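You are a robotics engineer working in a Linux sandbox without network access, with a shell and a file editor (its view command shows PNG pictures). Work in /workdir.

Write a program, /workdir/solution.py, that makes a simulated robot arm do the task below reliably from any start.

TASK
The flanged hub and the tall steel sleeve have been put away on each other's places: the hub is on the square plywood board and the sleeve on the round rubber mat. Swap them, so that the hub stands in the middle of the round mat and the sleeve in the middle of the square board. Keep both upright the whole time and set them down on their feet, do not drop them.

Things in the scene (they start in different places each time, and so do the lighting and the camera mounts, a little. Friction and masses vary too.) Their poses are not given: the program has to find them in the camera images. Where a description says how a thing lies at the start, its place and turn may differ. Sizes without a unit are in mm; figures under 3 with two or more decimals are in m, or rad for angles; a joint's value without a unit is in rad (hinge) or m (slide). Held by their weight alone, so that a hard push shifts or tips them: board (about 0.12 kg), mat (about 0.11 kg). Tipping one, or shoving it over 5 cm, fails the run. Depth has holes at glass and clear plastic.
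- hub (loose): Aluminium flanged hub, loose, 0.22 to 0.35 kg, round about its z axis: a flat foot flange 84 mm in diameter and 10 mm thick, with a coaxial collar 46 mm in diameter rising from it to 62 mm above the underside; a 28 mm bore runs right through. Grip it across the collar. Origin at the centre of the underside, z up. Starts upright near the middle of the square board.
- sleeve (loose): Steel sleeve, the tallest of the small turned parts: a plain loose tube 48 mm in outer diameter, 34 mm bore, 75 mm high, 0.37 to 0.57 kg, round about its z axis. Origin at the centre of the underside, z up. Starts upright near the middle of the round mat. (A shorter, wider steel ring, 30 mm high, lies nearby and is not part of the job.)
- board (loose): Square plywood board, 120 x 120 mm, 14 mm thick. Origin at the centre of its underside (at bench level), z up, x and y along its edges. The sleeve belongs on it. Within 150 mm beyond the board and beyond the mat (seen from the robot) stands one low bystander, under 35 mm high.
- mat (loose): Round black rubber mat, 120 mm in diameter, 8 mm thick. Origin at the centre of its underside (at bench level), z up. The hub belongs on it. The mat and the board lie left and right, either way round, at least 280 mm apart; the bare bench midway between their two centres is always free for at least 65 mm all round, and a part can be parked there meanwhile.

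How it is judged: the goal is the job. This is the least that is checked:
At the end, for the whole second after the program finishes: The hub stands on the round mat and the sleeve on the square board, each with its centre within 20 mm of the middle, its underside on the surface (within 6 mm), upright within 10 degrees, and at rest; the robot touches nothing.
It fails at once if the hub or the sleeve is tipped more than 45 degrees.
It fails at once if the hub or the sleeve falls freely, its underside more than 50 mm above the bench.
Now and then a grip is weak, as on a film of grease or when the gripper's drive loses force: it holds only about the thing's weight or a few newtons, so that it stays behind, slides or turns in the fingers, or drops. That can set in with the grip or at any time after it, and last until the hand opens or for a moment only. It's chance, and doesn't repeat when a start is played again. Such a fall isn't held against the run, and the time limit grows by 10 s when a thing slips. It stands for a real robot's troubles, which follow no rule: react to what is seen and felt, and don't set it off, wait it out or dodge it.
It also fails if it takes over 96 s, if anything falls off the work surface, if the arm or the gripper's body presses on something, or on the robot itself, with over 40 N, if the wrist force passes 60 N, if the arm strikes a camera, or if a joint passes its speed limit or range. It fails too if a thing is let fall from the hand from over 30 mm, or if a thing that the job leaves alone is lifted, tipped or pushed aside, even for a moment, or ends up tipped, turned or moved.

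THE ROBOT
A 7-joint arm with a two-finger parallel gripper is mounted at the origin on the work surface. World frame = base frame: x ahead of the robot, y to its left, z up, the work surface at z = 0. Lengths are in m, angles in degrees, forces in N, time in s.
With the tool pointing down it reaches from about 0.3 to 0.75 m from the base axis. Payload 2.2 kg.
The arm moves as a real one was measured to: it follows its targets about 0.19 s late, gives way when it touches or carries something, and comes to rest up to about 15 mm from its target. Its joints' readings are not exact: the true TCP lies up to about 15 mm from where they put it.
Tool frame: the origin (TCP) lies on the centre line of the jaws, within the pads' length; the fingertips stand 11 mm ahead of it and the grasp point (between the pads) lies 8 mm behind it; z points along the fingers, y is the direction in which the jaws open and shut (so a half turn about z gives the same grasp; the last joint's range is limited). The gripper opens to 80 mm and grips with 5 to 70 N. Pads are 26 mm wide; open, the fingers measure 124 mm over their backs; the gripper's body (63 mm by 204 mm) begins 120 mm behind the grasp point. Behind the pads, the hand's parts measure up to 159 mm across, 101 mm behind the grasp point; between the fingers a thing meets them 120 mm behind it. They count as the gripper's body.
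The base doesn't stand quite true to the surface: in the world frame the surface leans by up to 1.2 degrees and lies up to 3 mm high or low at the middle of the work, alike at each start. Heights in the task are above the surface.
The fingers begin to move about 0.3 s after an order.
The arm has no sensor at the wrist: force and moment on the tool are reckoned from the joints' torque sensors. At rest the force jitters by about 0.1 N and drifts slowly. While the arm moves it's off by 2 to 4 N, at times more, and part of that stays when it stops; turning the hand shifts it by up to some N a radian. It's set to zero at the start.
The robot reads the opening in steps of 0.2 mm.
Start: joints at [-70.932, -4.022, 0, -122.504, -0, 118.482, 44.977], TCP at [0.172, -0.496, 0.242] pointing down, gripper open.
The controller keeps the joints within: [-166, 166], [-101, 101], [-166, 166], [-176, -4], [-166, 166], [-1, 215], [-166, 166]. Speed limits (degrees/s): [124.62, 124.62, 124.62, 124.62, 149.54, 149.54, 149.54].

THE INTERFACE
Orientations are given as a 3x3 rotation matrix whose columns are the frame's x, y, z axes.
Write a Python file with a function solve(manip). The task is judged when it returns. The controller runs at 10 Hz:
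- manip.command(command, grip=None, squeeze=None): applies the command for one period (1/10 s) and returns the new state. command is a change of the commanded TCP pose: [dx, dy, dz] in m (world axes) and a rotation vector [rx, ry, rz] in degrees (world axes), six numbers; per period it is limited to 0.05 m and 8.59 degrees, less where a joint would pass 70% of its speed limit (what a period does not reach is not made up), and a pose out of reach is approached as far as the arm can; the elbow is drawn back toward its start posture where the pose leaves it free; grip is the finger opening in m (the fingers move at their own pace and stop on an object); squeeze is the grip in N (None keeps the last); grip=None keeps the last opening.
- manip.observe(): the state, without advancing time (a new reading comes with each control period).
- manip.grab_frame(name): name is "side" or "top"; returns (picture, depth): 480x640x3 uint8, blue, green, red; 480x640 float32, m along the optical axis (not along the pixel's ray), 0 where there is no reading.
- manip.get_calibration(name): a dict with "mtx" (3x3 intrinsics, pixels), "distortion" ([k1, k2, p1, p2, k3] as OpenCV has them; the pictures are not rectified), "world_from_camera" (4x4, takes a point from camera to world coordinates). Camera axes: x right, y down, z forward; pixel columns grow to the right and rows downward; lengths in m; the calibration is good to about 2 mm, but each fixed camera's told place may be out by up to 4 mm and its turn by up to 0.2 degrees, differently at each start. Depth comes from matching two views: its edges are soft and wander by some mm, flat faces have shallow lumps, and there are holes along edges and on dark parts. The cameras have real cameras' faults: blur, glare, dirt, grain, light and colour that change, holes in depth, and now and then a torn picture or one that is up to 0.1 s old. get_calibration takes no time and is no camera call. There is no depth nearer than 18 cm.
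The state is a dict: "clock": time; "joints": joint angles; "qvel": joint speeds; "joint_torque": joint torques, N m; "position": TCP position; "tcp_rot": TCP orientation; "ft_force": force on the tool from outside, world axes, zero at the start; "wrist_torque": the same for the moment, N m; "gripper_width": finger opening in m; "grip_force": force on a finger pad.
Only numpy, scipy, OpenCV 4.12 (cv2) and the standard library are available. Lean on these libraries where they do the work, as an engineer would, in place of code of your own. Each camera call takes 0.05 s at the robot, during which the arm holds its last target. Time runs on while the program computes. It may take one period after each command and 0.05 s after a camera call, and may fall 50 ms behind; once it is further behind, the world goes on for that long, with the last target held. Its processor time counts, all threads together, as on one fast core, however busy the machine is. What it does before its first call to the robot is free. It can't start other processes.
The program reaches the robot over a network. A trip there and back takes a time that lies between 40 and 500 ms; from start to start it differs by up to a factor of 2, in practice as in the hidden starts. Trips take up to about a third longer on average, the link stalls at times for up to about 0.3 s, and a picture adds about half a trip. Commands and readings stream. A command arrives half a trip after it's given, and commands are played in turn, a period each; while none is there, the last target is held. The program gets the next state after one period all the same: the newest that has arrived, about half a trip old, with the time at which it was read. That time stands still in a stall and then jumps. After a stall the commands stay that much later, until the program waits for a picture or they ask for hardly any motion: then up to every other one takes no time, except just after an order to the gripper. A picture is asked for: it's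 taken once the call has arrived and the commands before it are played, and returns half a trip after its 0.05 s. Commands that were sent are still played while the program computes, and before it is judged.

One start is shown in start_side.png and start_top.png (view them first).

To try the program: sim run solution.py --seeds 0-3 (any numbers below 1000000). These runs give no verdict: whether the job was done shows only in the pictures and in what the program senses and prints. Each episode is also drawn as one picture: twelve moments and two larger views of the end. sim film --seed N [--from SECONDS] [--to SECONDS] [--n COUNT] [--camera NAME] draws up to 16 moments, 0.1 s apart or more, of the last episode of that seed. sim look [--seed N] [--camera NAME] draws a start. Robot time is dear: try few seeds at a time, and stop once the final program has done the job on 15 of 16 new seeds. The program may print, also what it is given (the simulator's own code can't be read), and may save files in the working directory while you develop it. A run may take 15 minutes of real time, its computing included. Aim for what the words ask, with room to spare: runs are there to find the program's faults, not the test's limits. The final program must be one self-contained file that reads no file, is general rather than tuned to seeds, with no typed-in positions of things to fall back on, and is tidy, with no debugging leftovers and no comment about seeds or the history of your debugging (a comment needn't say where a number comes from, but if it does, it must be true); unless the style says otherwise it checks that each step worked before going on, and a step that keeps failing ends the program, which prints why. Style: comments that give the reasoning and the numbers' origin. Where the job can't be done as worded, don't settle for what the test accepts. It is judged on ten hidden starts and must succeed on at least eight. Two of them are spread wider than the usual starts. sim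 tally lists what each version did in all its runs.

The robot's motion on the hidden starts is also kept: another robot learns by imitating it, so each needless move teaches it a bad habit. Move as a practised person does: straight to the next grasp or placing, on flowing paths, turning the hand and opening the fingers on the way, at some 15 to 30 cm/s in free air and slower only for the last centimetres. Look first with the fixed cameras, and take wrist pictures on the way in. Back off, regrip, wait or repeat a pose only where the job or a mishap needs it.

View /workdir/start_side.png

View /workdir/start_top.png

```bash
cd /workdir; ls -la; sim --help; sim run --help; sim look --help; nproc; python3 -c "import scipy,cv2,numpy;print(scipy.__version__,cv2.__version__,numpy.__version__)"
```

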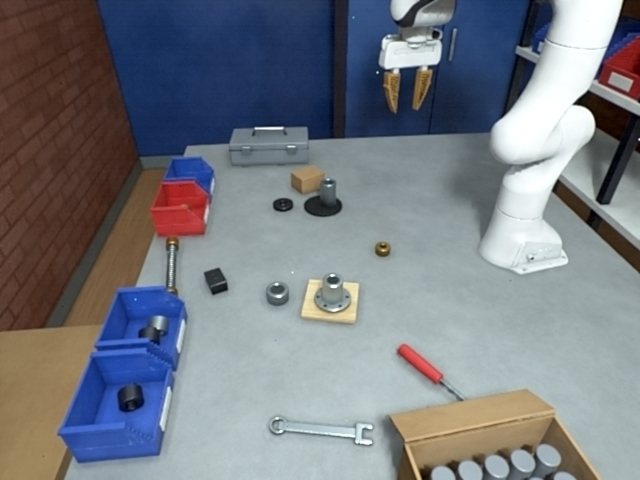

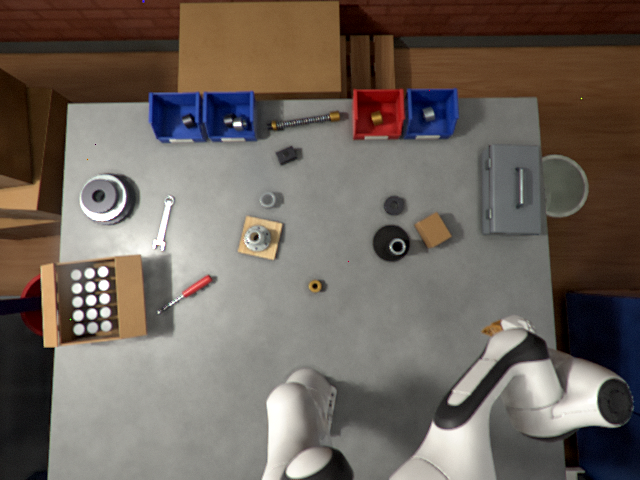

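```text
total 832
drwxr-xr-x  3 agent agent   4096 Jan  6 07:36 .
drwxr-xr-x 23 root  root    4096 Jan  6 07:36 ..
drwxr-xr-x  2 agent agent   4096 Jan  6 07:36 pics
-rw-r--r--  1 agent agent 373824 Jan  1  1970 start_side.png
-rw-r--r--  1 agent agent 459526 Jan  1  1970 start_top.png
usage: sim [-h] {run,look,film,tally} ...

positional arguments:
  {run,look,film,tally}

options:
  -h, --help            show this help message and exit
usage: sim run [-h] [--seeds SEEDS] [--film] program

positional arguments:
  program

options:
  -h, --help     show this help message and exit
  --seeds SEEDS
  --film
usage: sim look [-h] [--seed SEED] [--camera CAMERA]

options:
  -h, --help       show this help message and exit
  --seed SEED
  --camera CAMERA
4
1.16.1 4.12.0 2.3.5
```

```bash
cd /workdir; mkdir -p data; cat > cap.py <<'E'
import numpy as np, pickle, time, os
def solve(manip):
    d={}
    d['s']=manip.observe()
    for n in ('top','side'):
        d[n+'_cal']=manip.get_calibration(n)
        d[n]=[]
        for i in range(2):
            d[n].append(manip.grab_frame(n)); print(n,manip.observe()['clock'])
    k=len(os.listdir('data'))
    pickle.dump(d,open('data/c%02d_%d.pkl'%(k,os.getpid()),'wb'))
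    if k==0: print(d['s'],d['top_cal'],d['side_cal'])
E
sim run cap.py --seeds 0-7; ls data pics; sim tally
```

```text
seed 0: ran (2.42 s)
  peaks (forces smoothed over 0.04 s; joint_speed as a share of its limit): {'wrist_N': 0.08, 'joint_speed': 0.0}
  printed:
    top 0.1917
    top 0.525
    side 0.7667
    side 1.0417
seed 1: ran (2.18 s)
  peaks (forces smoothed over 0.04 s; joint_speed as a share of its limit): {'wrist_N': 0.08, 'joint_speed': 0.0}
  printed:
    top 0.1667
    top 0.3917
    side 0.6
    side 0.8333
seed 2: ran (2.28 s)
  peaks (forces smoothed over 0.04 s; joint_speed as a share of its limit): {'wrist_N': 0.08, 'joint_speed': 0.0}
  printed:
    top 0.175
    top 0.4
    side 0.6667
    side 0.9083
seed 3: ran (2.43 s)
  peaks (forces smoothed over 0.04 s; joint_speed as a share of its limit): {'wrist_N': 0.08, 'joint_speed': 0.0}
  printed:
    top 0.2
    top 0.4917
    side 0.7667
    side 1.0333
    {'clock': 0.0, 'joints': array([-7.09317151e+01, -4.05412105e+00,  9.66620706e-04, -1.22730580e+02,
            1.22806388e-03,  1.18469581e+02,  4.49776211e+01]), 'qvel': array([-0.00454495,  0.04161461, -0.01650645, -0.02776862, -0.00424471,
           -0.0728905 , -0.00489348]), 'joint_torque': array([-2.95106029e-01, -2.76493426e+01, -3.80505927e-01,  2.32177030e+01,
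            5.67105567e-01,  2.54239424e+00, -8.93959106e-03]), 'position': array([ 0.17098938, -0.49463202,  0.24053956]), 'tcp_rot': array([[ 3.26691741e-01, -9.45130231e-01, -1.16297371e-03],
           [-9.45124050e-01, -3.26693811e-01,  3.41832666e-03],
           [-3.61070017e-03, -1.75846668e-05, -9.99993481e-01]]), 'ft_force': array([0., 0., 0.]), 'wrist_torque': array([-0.00351139, -0.00488147, -0.00746461]), 'grip_force': 0.0, 'gripper_width': 0.08060200000000001} {'mtx': array([[366.18,   0.  , 321.49],
           [  0.  , 366.23, 235.12],
           [  0.  ,   0.  ,   1.  ]]), 'distortion': array([-0.03299,  0.0374 ,  0.00034, -0.00014, -0.01302]), 'world_from_camera': array([[ 0.01397538, -0.99578041,  0.09069763,  0.37065584],
           [-0.9995762 , -0.01159669,  0.02670078, -0.10218356],
           [-0.02553632, -0.09103235, -0.99552047,  1.2011015 ],
           [ 0.        ,  0.        ,  0.        ,  1.        ]])} {'mtx': array([[439.52,   0.  , 319.5 ],
           [  0.  , 439.52, 239.5 ],
           [  0.  ,   0.  ,   1.  ]]), 'distortion': array([-0.05,  0.06,  0.  ,  0.  ,  0.  ]), 'world_from_camera': array([[-0.9949842 ,  0.05436054, -0.08397247,  0.58328349],
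           [ 0.09984672,  0.59080066, -0.80061552,  0.87333626],
           [ 0.0060891 , -0.80498417, -0.59326504,  0.71429527],
           [ 0.        ,  0.        ,  0.        ,  1.        ]])}
seed 4: ran (2.09 s)
  peaks (forces smoothed over 0.04 s; joint_speed as a share of its limit): {'wrist_N': 0.08, 'joint_speed': 0.0}
  printed:
    top 0.1417
    top 0.3417
    side 0.5417
    side 0.7417
seed 5: ran (2.27 s)
  peaks (forces smoothed over 0.04 s; joint_speed as a share of its limit): {'wrist_N': 0.08, 'joint_speed': 0.0}
  printed:
    top 0.1167
    top 0.5083
    side 0.7167
    side 0.9167
seed 6: ran (2.1 s)
  peaks (forces smoothed over 0.04 s; joint_speed as a share of its limit): {'wrist_N': 0.08, 'joint_speed': 0.0}
  printed:
    top 0.1417
    top 0.375
    side 0.5667
    side 0.75
seed 7: ran (2.42 s)
  peaks (forces smoothed over 0.04 s; joint_speed as a share of its limit): {'wrist_N': 0.08, 'joint_speed': 0.0}
  printed:
    top 0.1917
    top 0.475
    side 0.7417
    side 1.0417
8 run
data:
c00_866.pkl
c01_869.pkl
c02_865.pkl
c03_867.pkl
c04_1722.pkl
c05_1727.pkl
c06_1725.pkl
c07_1731.pkl

pics:
version 1, cap.py: 8 runs, on seeds 0-7; peak wrist force 0 N, highest fall 0 mm, largest shift of a thing to be left alone 0 mm
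The program as it stands hasn't run.
```

```bash
cd /workdir; cat > viz.py <<'E'
import numpy as np, pickle, glob, cv2
def cloud(depth,cal):
    v,u=np.mgrid[:480,:640]
    n=cv2.undistortPoints(np.stack([u,v],-1).reshape(-1,1,2).astype(np.float32),cal['mtx'],cal['distortion']).reshape(480,640,2)
    p=np.dstack([n*depth[...,None],depth]);T=cal['world_from_camera']
    return p@T[:3,:3].T+T[:3,3]
if __name__=='__main__':
  for cam in('top','side'):
    rows=[]
    for f in sorted(glob.glob('data/c*')):
        d=pickle.load(open(f,'rb'));im,de=d[cam][0];P=cloud(de,d[cam+'_cal'])
        h=cv2.applyColorMap(np.clip((P[...,2]+.015)/.1*255,0,255).astype(np.uint8),cv2.COLORMAP_TURBO);h[de==0]=0
        sl=np.s_[150:320,190:490] if cam=='top' else np.s_[170:340,180:480]
        rows.append(np.hstack([im[sl],h[sl]]))
    cv2.imwrite(cam+'.png',cv2.resize(np.hstack([np.vstack(rows[:4]),np.vstack(rows[4:8])]),None,fx=1.6,fy=1.6))
E
python3 viz.py
```

View /workdir/top.png

View /workdir/side.png

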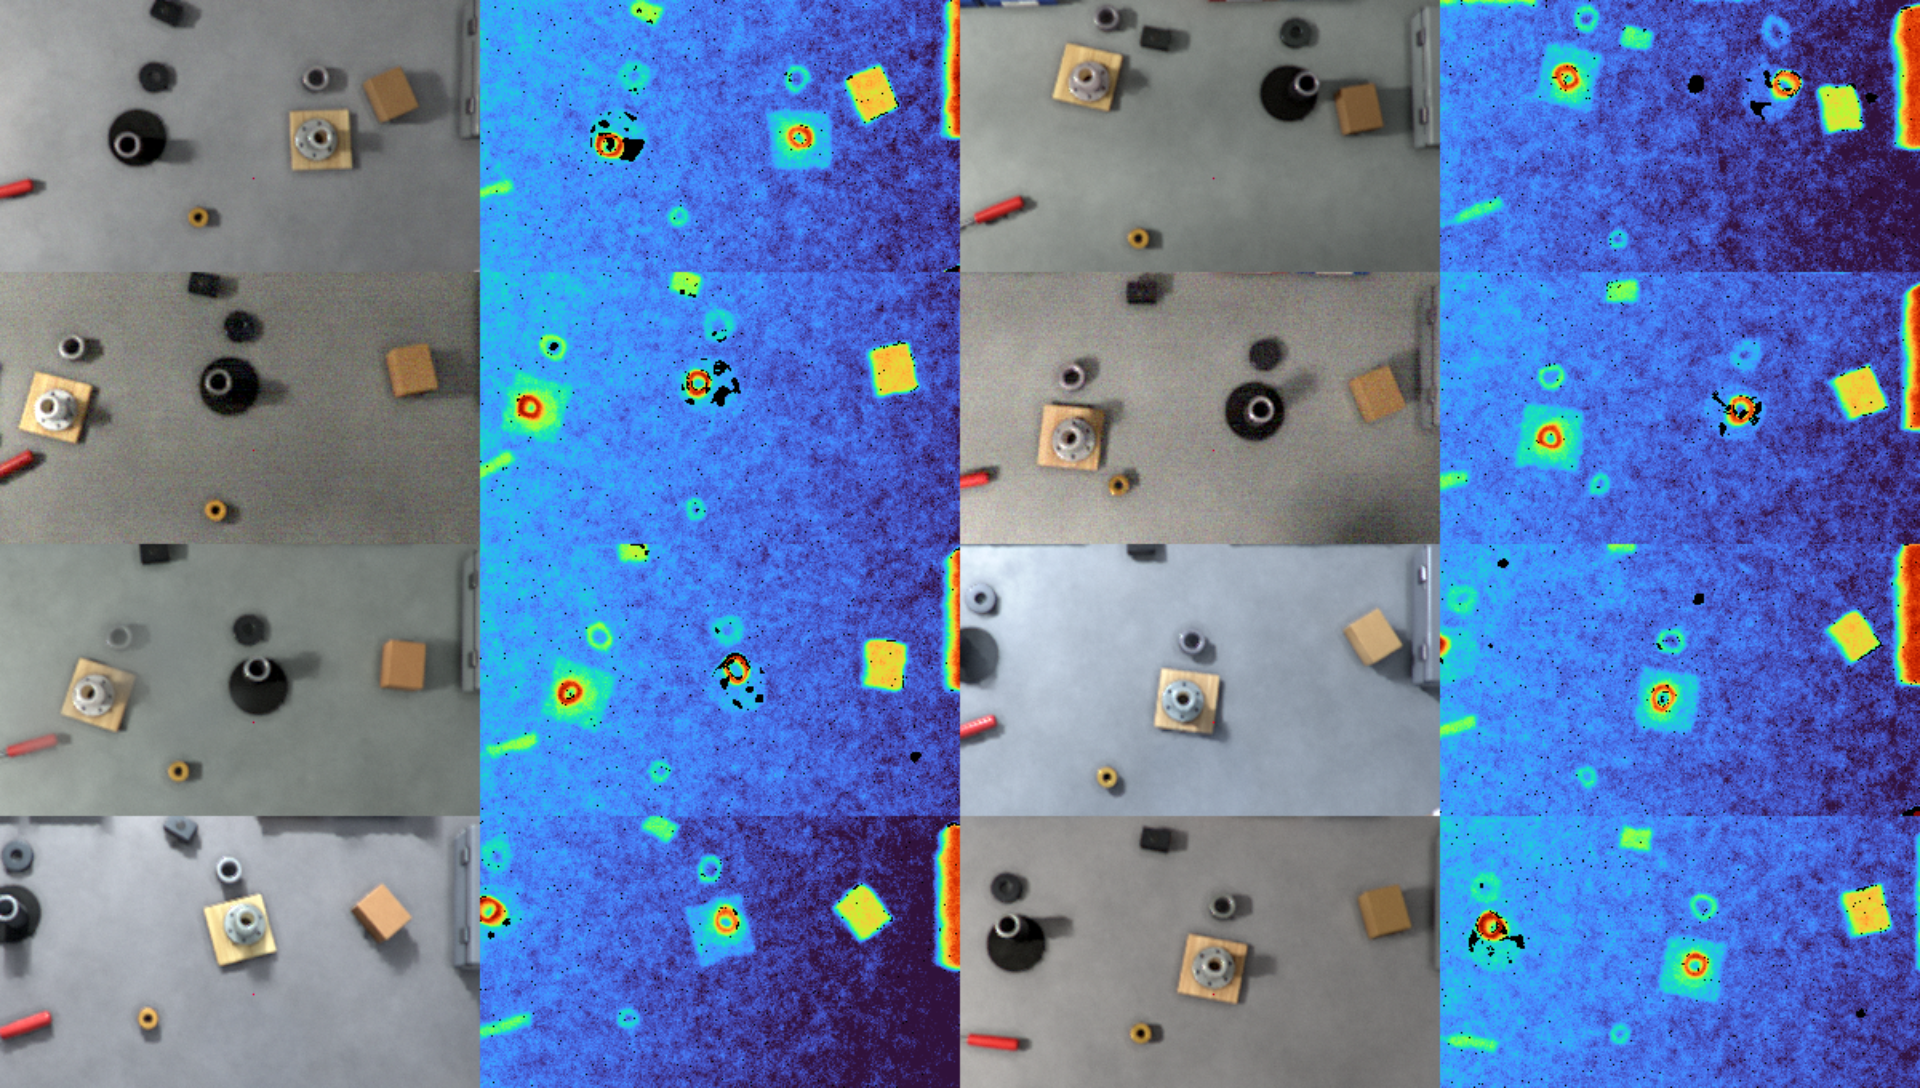

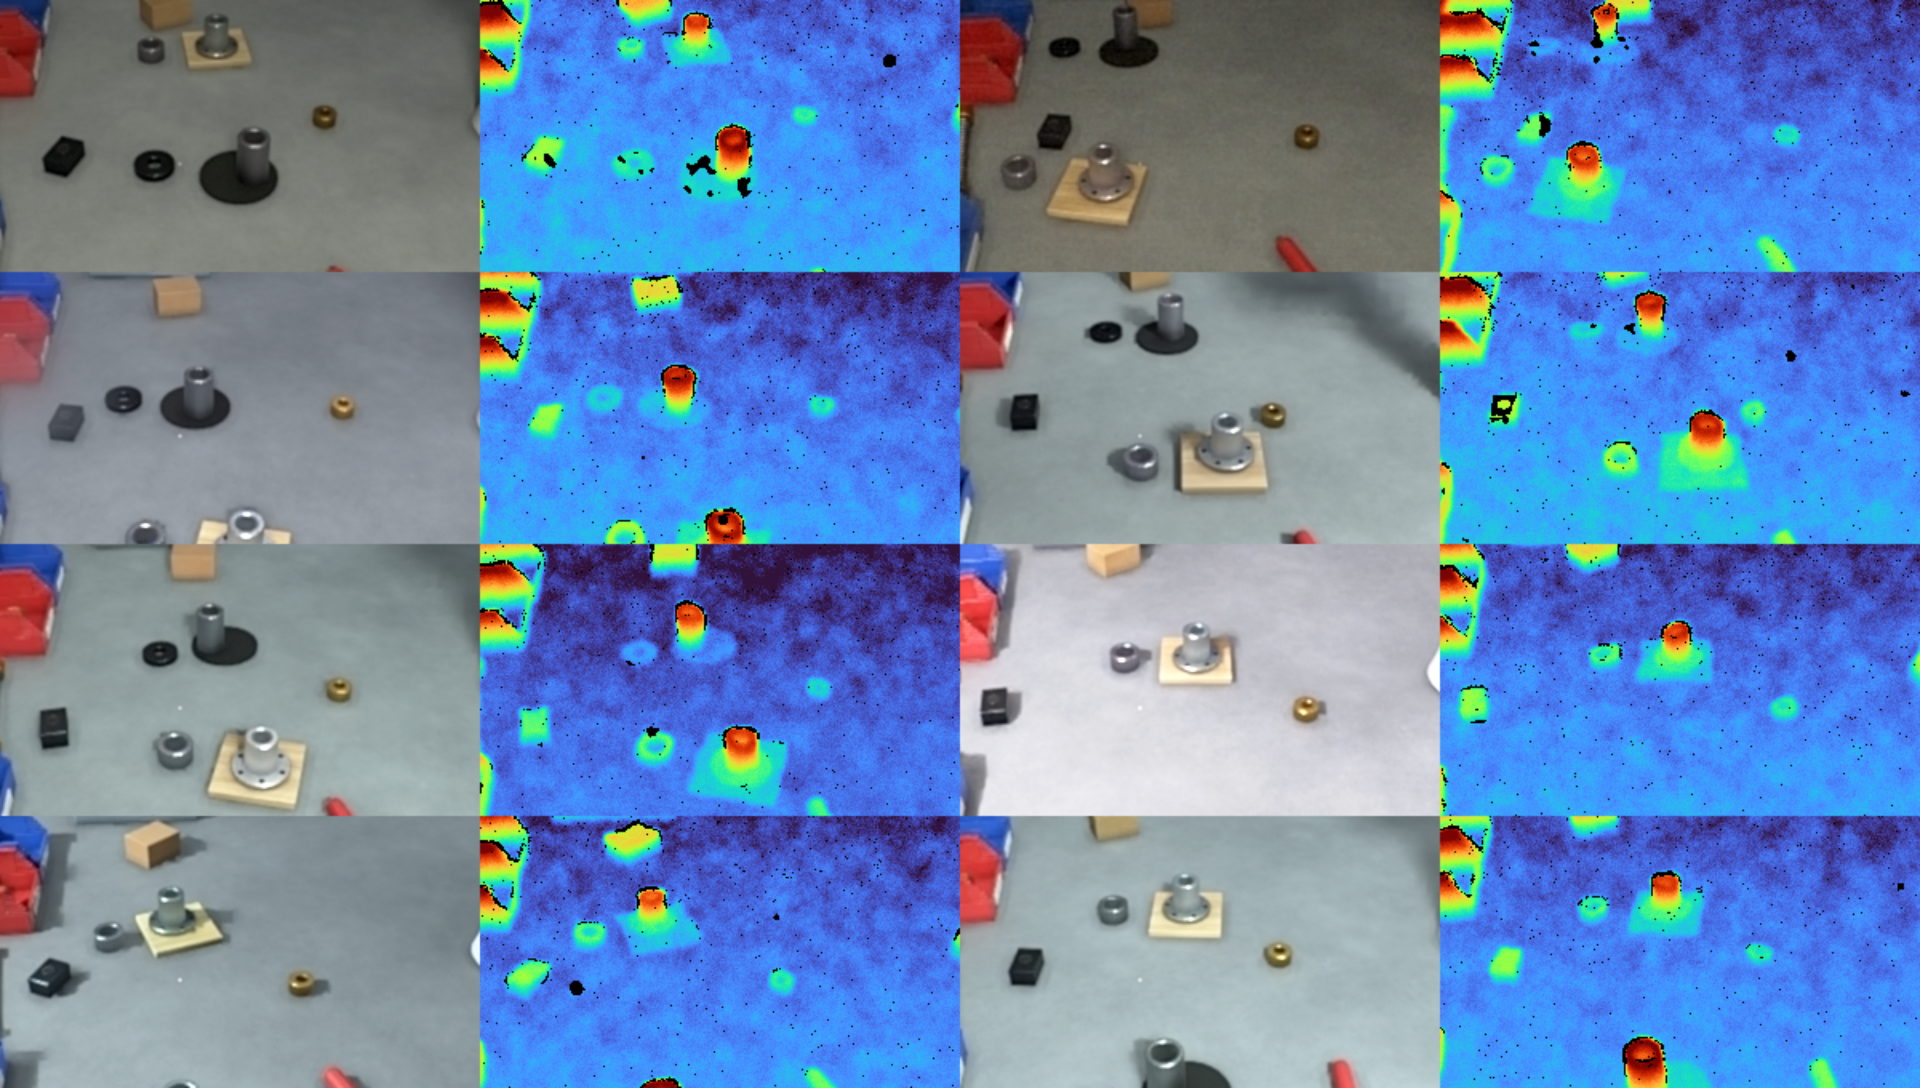

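```bash
cd /workdir; cat > per.py <<'E'
import numpy as np, cv2
from scipy import ndimage, optimize
CELL=0.002
LO=np.array([0.20,-0.55]); HI=np.array([0.82,0.55])
SHAPE=tuple(np.round((HI-LO)/CELL).astype(int))
GRID=np.stack(np.mgrid[:SHAPE[0],:SHAPE[1]],-1)*CELL+LO
class Camera:
    def __init__(s,cal):
        s.K=np.array(cal['mtx'],float);s.D=np.array(cal['distortion'],float);T=np.array(cal['world_from_camera'],float)
        s.R,s.o=T[:3,:3],T[:3,3]
        mx,my=cv2.initUndistortRectifyMap(s.K,s.D,None,s.K,(640,480),cv2.CV_32FC1)
        v,u=np.mgrid[:480,:640]
        n=cv2.undistortPoints(np.dstack([u,v]).reshape(-1,1,2).astype(np.float32),s.K,s.D).reshape(480,640,2)
        s.rays=(np.dstack([n,np.ones((480,640))])@s.R.T).astype(np.float32)
        s.plane=None
    def points(s,depth):
        P=s.rays*depth[...,None]+s.o.astype(np.float32)
        return P,depth>0
    def fit(s,depth):
        P,ok=s.points(depth);P=P[::3,::3][ok[::3,::3]]
        P=P[(P[:,0]>.28)&(P[:,0]<.7)&(abs(P[:,1])<.42)&(abs(P[:,2])<.03)].astype(float)
        A=np.c_[P[:,:2],np.ones(len(P))];k=np.ones(len(P),bool)
        for tol in(.012,.007,.005,.005):
            c=np.linalg.lstsq(A[k],P[k,2],rcond=None)[0];k=abs(A@c-P[:,2])<tol
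        s.plane=c; return np.std((A@c-P[:,2])[k])
    def cloud(s,depth):
        P,ok=s.points(depth);P=P[ok]
        P=P[(P[:,0]>LO[0])&(P[:,0]<HI[0]-CELL)&(P[:,1]>LO[1])&(P[:,1]<HI[1]-CELL)].astype(float)
        P[:,2]-=P[:,:2]@s.plane[:2]+s.plane[2];return P
E
cat > t1.py <<'E'
from per import *
import pickle,glob
np.set_printoptions(precision=4,suppress=True)
for f in sorted(glob.glob('data/c*')):
    d=pickle.load(open(f,'rb'))
    C={n:Camera(d[n+'_cal']) for n in('top','side')}
    for n in C: 
        sd=C[n].fit(d[n][0][1]);print(f,n,C[n].plane,C[n].plane@[.5,0,1],sd,C[n].o)
    P=C['top'].cloud(d['top'][0][1]);Q=P[(P[:,2]>.05)&(P[:,2]<.11)]
    m=np.zeros(SHAPE,np.uint8);ij=np.round((Q[:,:2]-LO)/CELL).astype(int);m[ij[:,0],ij[:,1]]=1
    m=cv2.dilate(m,np.ones((5,5)));n,lab,st,ce=cv2.connectedComponentsWithStats(m)
    for i in range(1,n):
        if 22<st[i,2]<36 and 22<st[i,3]<36:
            c=ce[i][::-1]*CELL+LO
            for k in(0,1):
              out=[]
              for nme in C:
                P=C[nme].cloud(d[nme][k][1]);q=P[(np.linalg.norm(P[:,:2]-c,axis=1)<.04)&(P[:,2]>.05)]
                top=np.percentile(q[:,2],90);t=q[q[:,2]>top-.012]
                w=q[(q[:,2]<top-.012)]
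                r=optimize.least_squares(lambda c:np.linalg.norm(q[:,:2]-c,axis=1)-.022,c,loss='soft_l1',f_scale=.002).x
                out+=[nme,len(q),round(top,4),t[:,:2].mean(0),r]
              print('   ',*out)
E
python3 t1.py
```

```text
data/c00_866.pkl top [0.0022 0.0169 0.0005] 0.0015957381687411796 0.00246275889251005 [ 0.3707 -0.1022  1.2011]
data/c00_866.pkl side [0.0053 0.0142 0.0017] 0.0043329606321128615 0.0019975238959487607 [0.5833 0.8733 0.7143]
    top 116 0.0723 [0.4571 0.0871] [0.4557 0.0868] side 374 0.0785 [0.4588 0.0933] [0.4562 0.0941]
    top 123 0.0721 [0.4576 0.0906] [0.4561 0.0879] side 397 0.079 [0.4594 0.0936] [0.4568 0.0937]
    top 143 0.0731 [ 0.4774 -0.2849] [ 0.4767 -0.2835] side 169 0.0725 [ 0.4782 -0.2767] [ 0.4788 -0.2831]
    top 140 0.0717 [ 0.478  -0.2845] [ 0.4764 -0.2848] side 155 0.0721 [ 0.4786 -0.2762] [ 0.477  -0.2813]
data/c01_869.pkl top [0.0032 0.0186 0.0006] 0.0022124349432637745 0.0024287276767368626 [ 0.3412 -0.0967  1.1687]
data/c01_869.pkl side [ 0.0071  0.0186 -0.0015] 0.0020897148642876127 0.0021039457645268705 [0.5674 0.8725 0.7242]
    top 152 0.0724 [0.4872 0.2674] [0.4876 0.2672] side 391 0.0742 [0.491  0.2736] [0.4895 0.2701]
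    top 167 0.072 [0.4879 0.2664] [0.4885 0.2656] side 401 0.0739 [0.4886 0.2714] [0.4925 0.2715]
    top 100 0.0747 [ 0.5333 -0.0571] [ 0.5328 -0.0575] side 298 0.079 [ 0.5353 -0.0495] [ 0.5354 -0.0524]
    top 102 0.0741 [ 0.5355 -0.057 ] [ 0.5314 -0.0599] side 287 0.0779 [ 0.5349 -0.0518] [ 0.5351 -0.0542]
data/c02_865.pkl top [0.0024 0.0166 0.0009] 0.002073902848653944 0.0024554502415307603 [ 0.3432 -0.0892  1.1864]
data/c02_865.pkl side [ 0.0012  0.0178 -0.0042] -0.0035635592312983507 0.0020282836422441685 [0.5665 0.8652 0.7207]
    top 141 0.0719 [0.467  0.1658] [0.4672 0.1658] side 352 0.0739 [0.4679 0.1703] [0.465  0.1679]
    top 124 0.0716 [0.4681 0.1658] [0.4666 0.1659] side 387 0.0743 [0.4663 0.1692] [0.4663 0.1676]
    top 84 0.0739 [ 0.5163 -0.1583] [ 0.5151 -0.1545] side 253 0.0777 [ 0.5183 -0.1541] [ 0.5179 -0.1555]
    top 102 0.0711 [ 0.5161 -0.1552] [ 0.5157 -0.1554] side 235 0.0766 [ 0.5185 -0.1531] [ 0.5193 -0.1544]
data/c03_867.pkl top [ 0.0056  0.0209 -0.0071] -0.004307824602641297 0.002413332118745037 [ 0.3451 -0.069   1.1702]
data/c03_867.pkl side [0.0011 0.016  0.0002] 0.0007397665689113076 0.0020215895837443053 [0.583  0.863  0.7163]
    top 141 0.0705 [ 0.5621 -0.1453] [ 0.5612 -0.1452] side 185 0.0696 [ 0.5636 -0.1428] [ 0.5629 -0.1474]
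    top 153 0.0715 [ 0.5642 -0.1445] [ 0.5622 -0.1433] side 193 0.0701 [ 0.5618 -0.1445] [ 0.5615 -0.1475]
    top 190 0.0769 [0.5719 0.3134] [0.5717 0.3112] side 636 0.0807 [0.5759 0.3113] [0.5753 0.3115]
    top 189 0.0752 [0.5718 0.3113] [0.572  0.3105] side 619 0.08 [0.5771 0.3112] [0.5756 0.3121]
data/c04_1722.pkl top [ 0.0041  0.0172 -0.006 ] -0.003970197577275939 0.002468159757904858 [ 0.36   -0.097   1.1937]
data/c04_1722.pkl side [ 0.0051  0.0181 -0.0023] 0.00023449687708497263 0.0019547774280469278 [0.5606 0.8737 0.7161]
    top 149 0.0765 [ 0.6068 -0.3476] [ 0.6049 -0.346 ] side 157 0.0791 [ 0.6096 -0.3443] [ 0.6109 -0.3499]
    top 136 0.0744 [ 0.6077 -0.3487] [ 0.6056 -0.3473] side 195 0.0784 [ 0.6096 -0.3451] [ 0.6106 -0.3466]
    top 151 0.0722 [0.6329 0.0852] [0.6313 0.085 ] side 290 0.0721 [0.6382 0.0891] [0.6345 0.0869]
    top 141 0.0717 [0.6331 0.0867] [0.6343 0.0843] side 293 0.0728 [0.639  0.0883] [0.6341 0.0865]
data/c05_1727.pkl top [ 0.0065  0.015  -0.0041] -0.0008296724897901768 0.0023993264836148394 [ 0.3406 -0.0848  1.1669]
data/c05_1727.pkl side [0.0067 0.0156 0.0011] 0.004444510411176231 0.002043008256931805 [0.569  0.8873 0.706 ]
    top 140 0.0711 [0.4503 0.1133] [0.4488 0.1135] side 339 0.0717 [0.4505 0.1222] [0.4484 0.1206]
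    top 130 0.0713 [0.4488 0.1125] [0.4471 0.1132] side 326 0.0725 [0.4488 0.1229] [0.4498 0.1196]
    top 132 0.074 [ 0.5076 -0.2495] [ 0.5078 -0.247 ] side 230 0.0762 [ 0.5065 -0.2385] [ 0.5059 -0.2384]
    top 135 0.0746 [ 0.5075 -0.2504] [ 0.5081 -0.2483] side 225 0.0793 [ 0.5082 -0.2386] [ 0.5062 -0.2401]
data/c06_1725.pkl top [ 0.0039  0.0179 -0.0017] 0.00022658178879685618 0.0024767332808987184 [ 0.3478 -0.0891  1.2013]
data/c06_1725.pkl side [ 0.0046  0.0209 -0.0009] 0.0014086859699113867 0.002005598452326343 [0.5731 0.8624 0.7335]
    top 121 0.0693 [ 0.4544 -0.0985] [ 0.4527 -0.0997] side 219 0.0746 [ 0.4525 -0.0932] [ 0.4537 -0.0981]
    top 110 0.0694 [ 0.4545 -0.1007] [ 0.4534 -0.1003] side 230 0.0725 [ 0.4534 -0.0961] [ 0.4517 -0.0991]
    top 150 0.076 [0.563  0.3545] [0.5633 0.3563] side 654 0.0799 [0.5643 0.364 ] [0.5632 0.3642]
    top 189 0.0758 [0.5661 0.3572] [0.5643 0.357 ] side 650 0.0792 [0.5645 0.3636] [0.5643 0.3637]
data/c07_1731.pkl top [ 0.0066  0.0169 -0.0018] 0.001482277367254281 0.00246173165526987 [ 0.3318 -0.0886  1.1771]
data/c07_1731.pkl side [0.0028 0.0178 0.0002] 0.0016037453448775455 0.0019181891561689465 [0.5604 0.859  0.7125]
    top 123 0.0709 [ 0.4765 -0.1366] [ 0.4767 -0.1355] side 221 0.0729 [ 0.4772 -0.1242] [ 0.4765 -0.128 ]
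    top 131 0.0708 [ 0.4779 -0.1343] [ 0.4783 -0.134 ] side 233 0.071 [ 0.4775 -0.1262] [ 0.4756 -0.1292]
    top 149 0.0747 [0.5427 0.2633] [0.5415 0.2601] side 531 0.0804 [0.5433 0.2708] [0.5412 0.2697]
    top 176 0.0741 [0.5424 0.2627] [0.5405 0.2617] side 559 0.0804 [0.5419 0.2712] [0.5408 0.2703]
```

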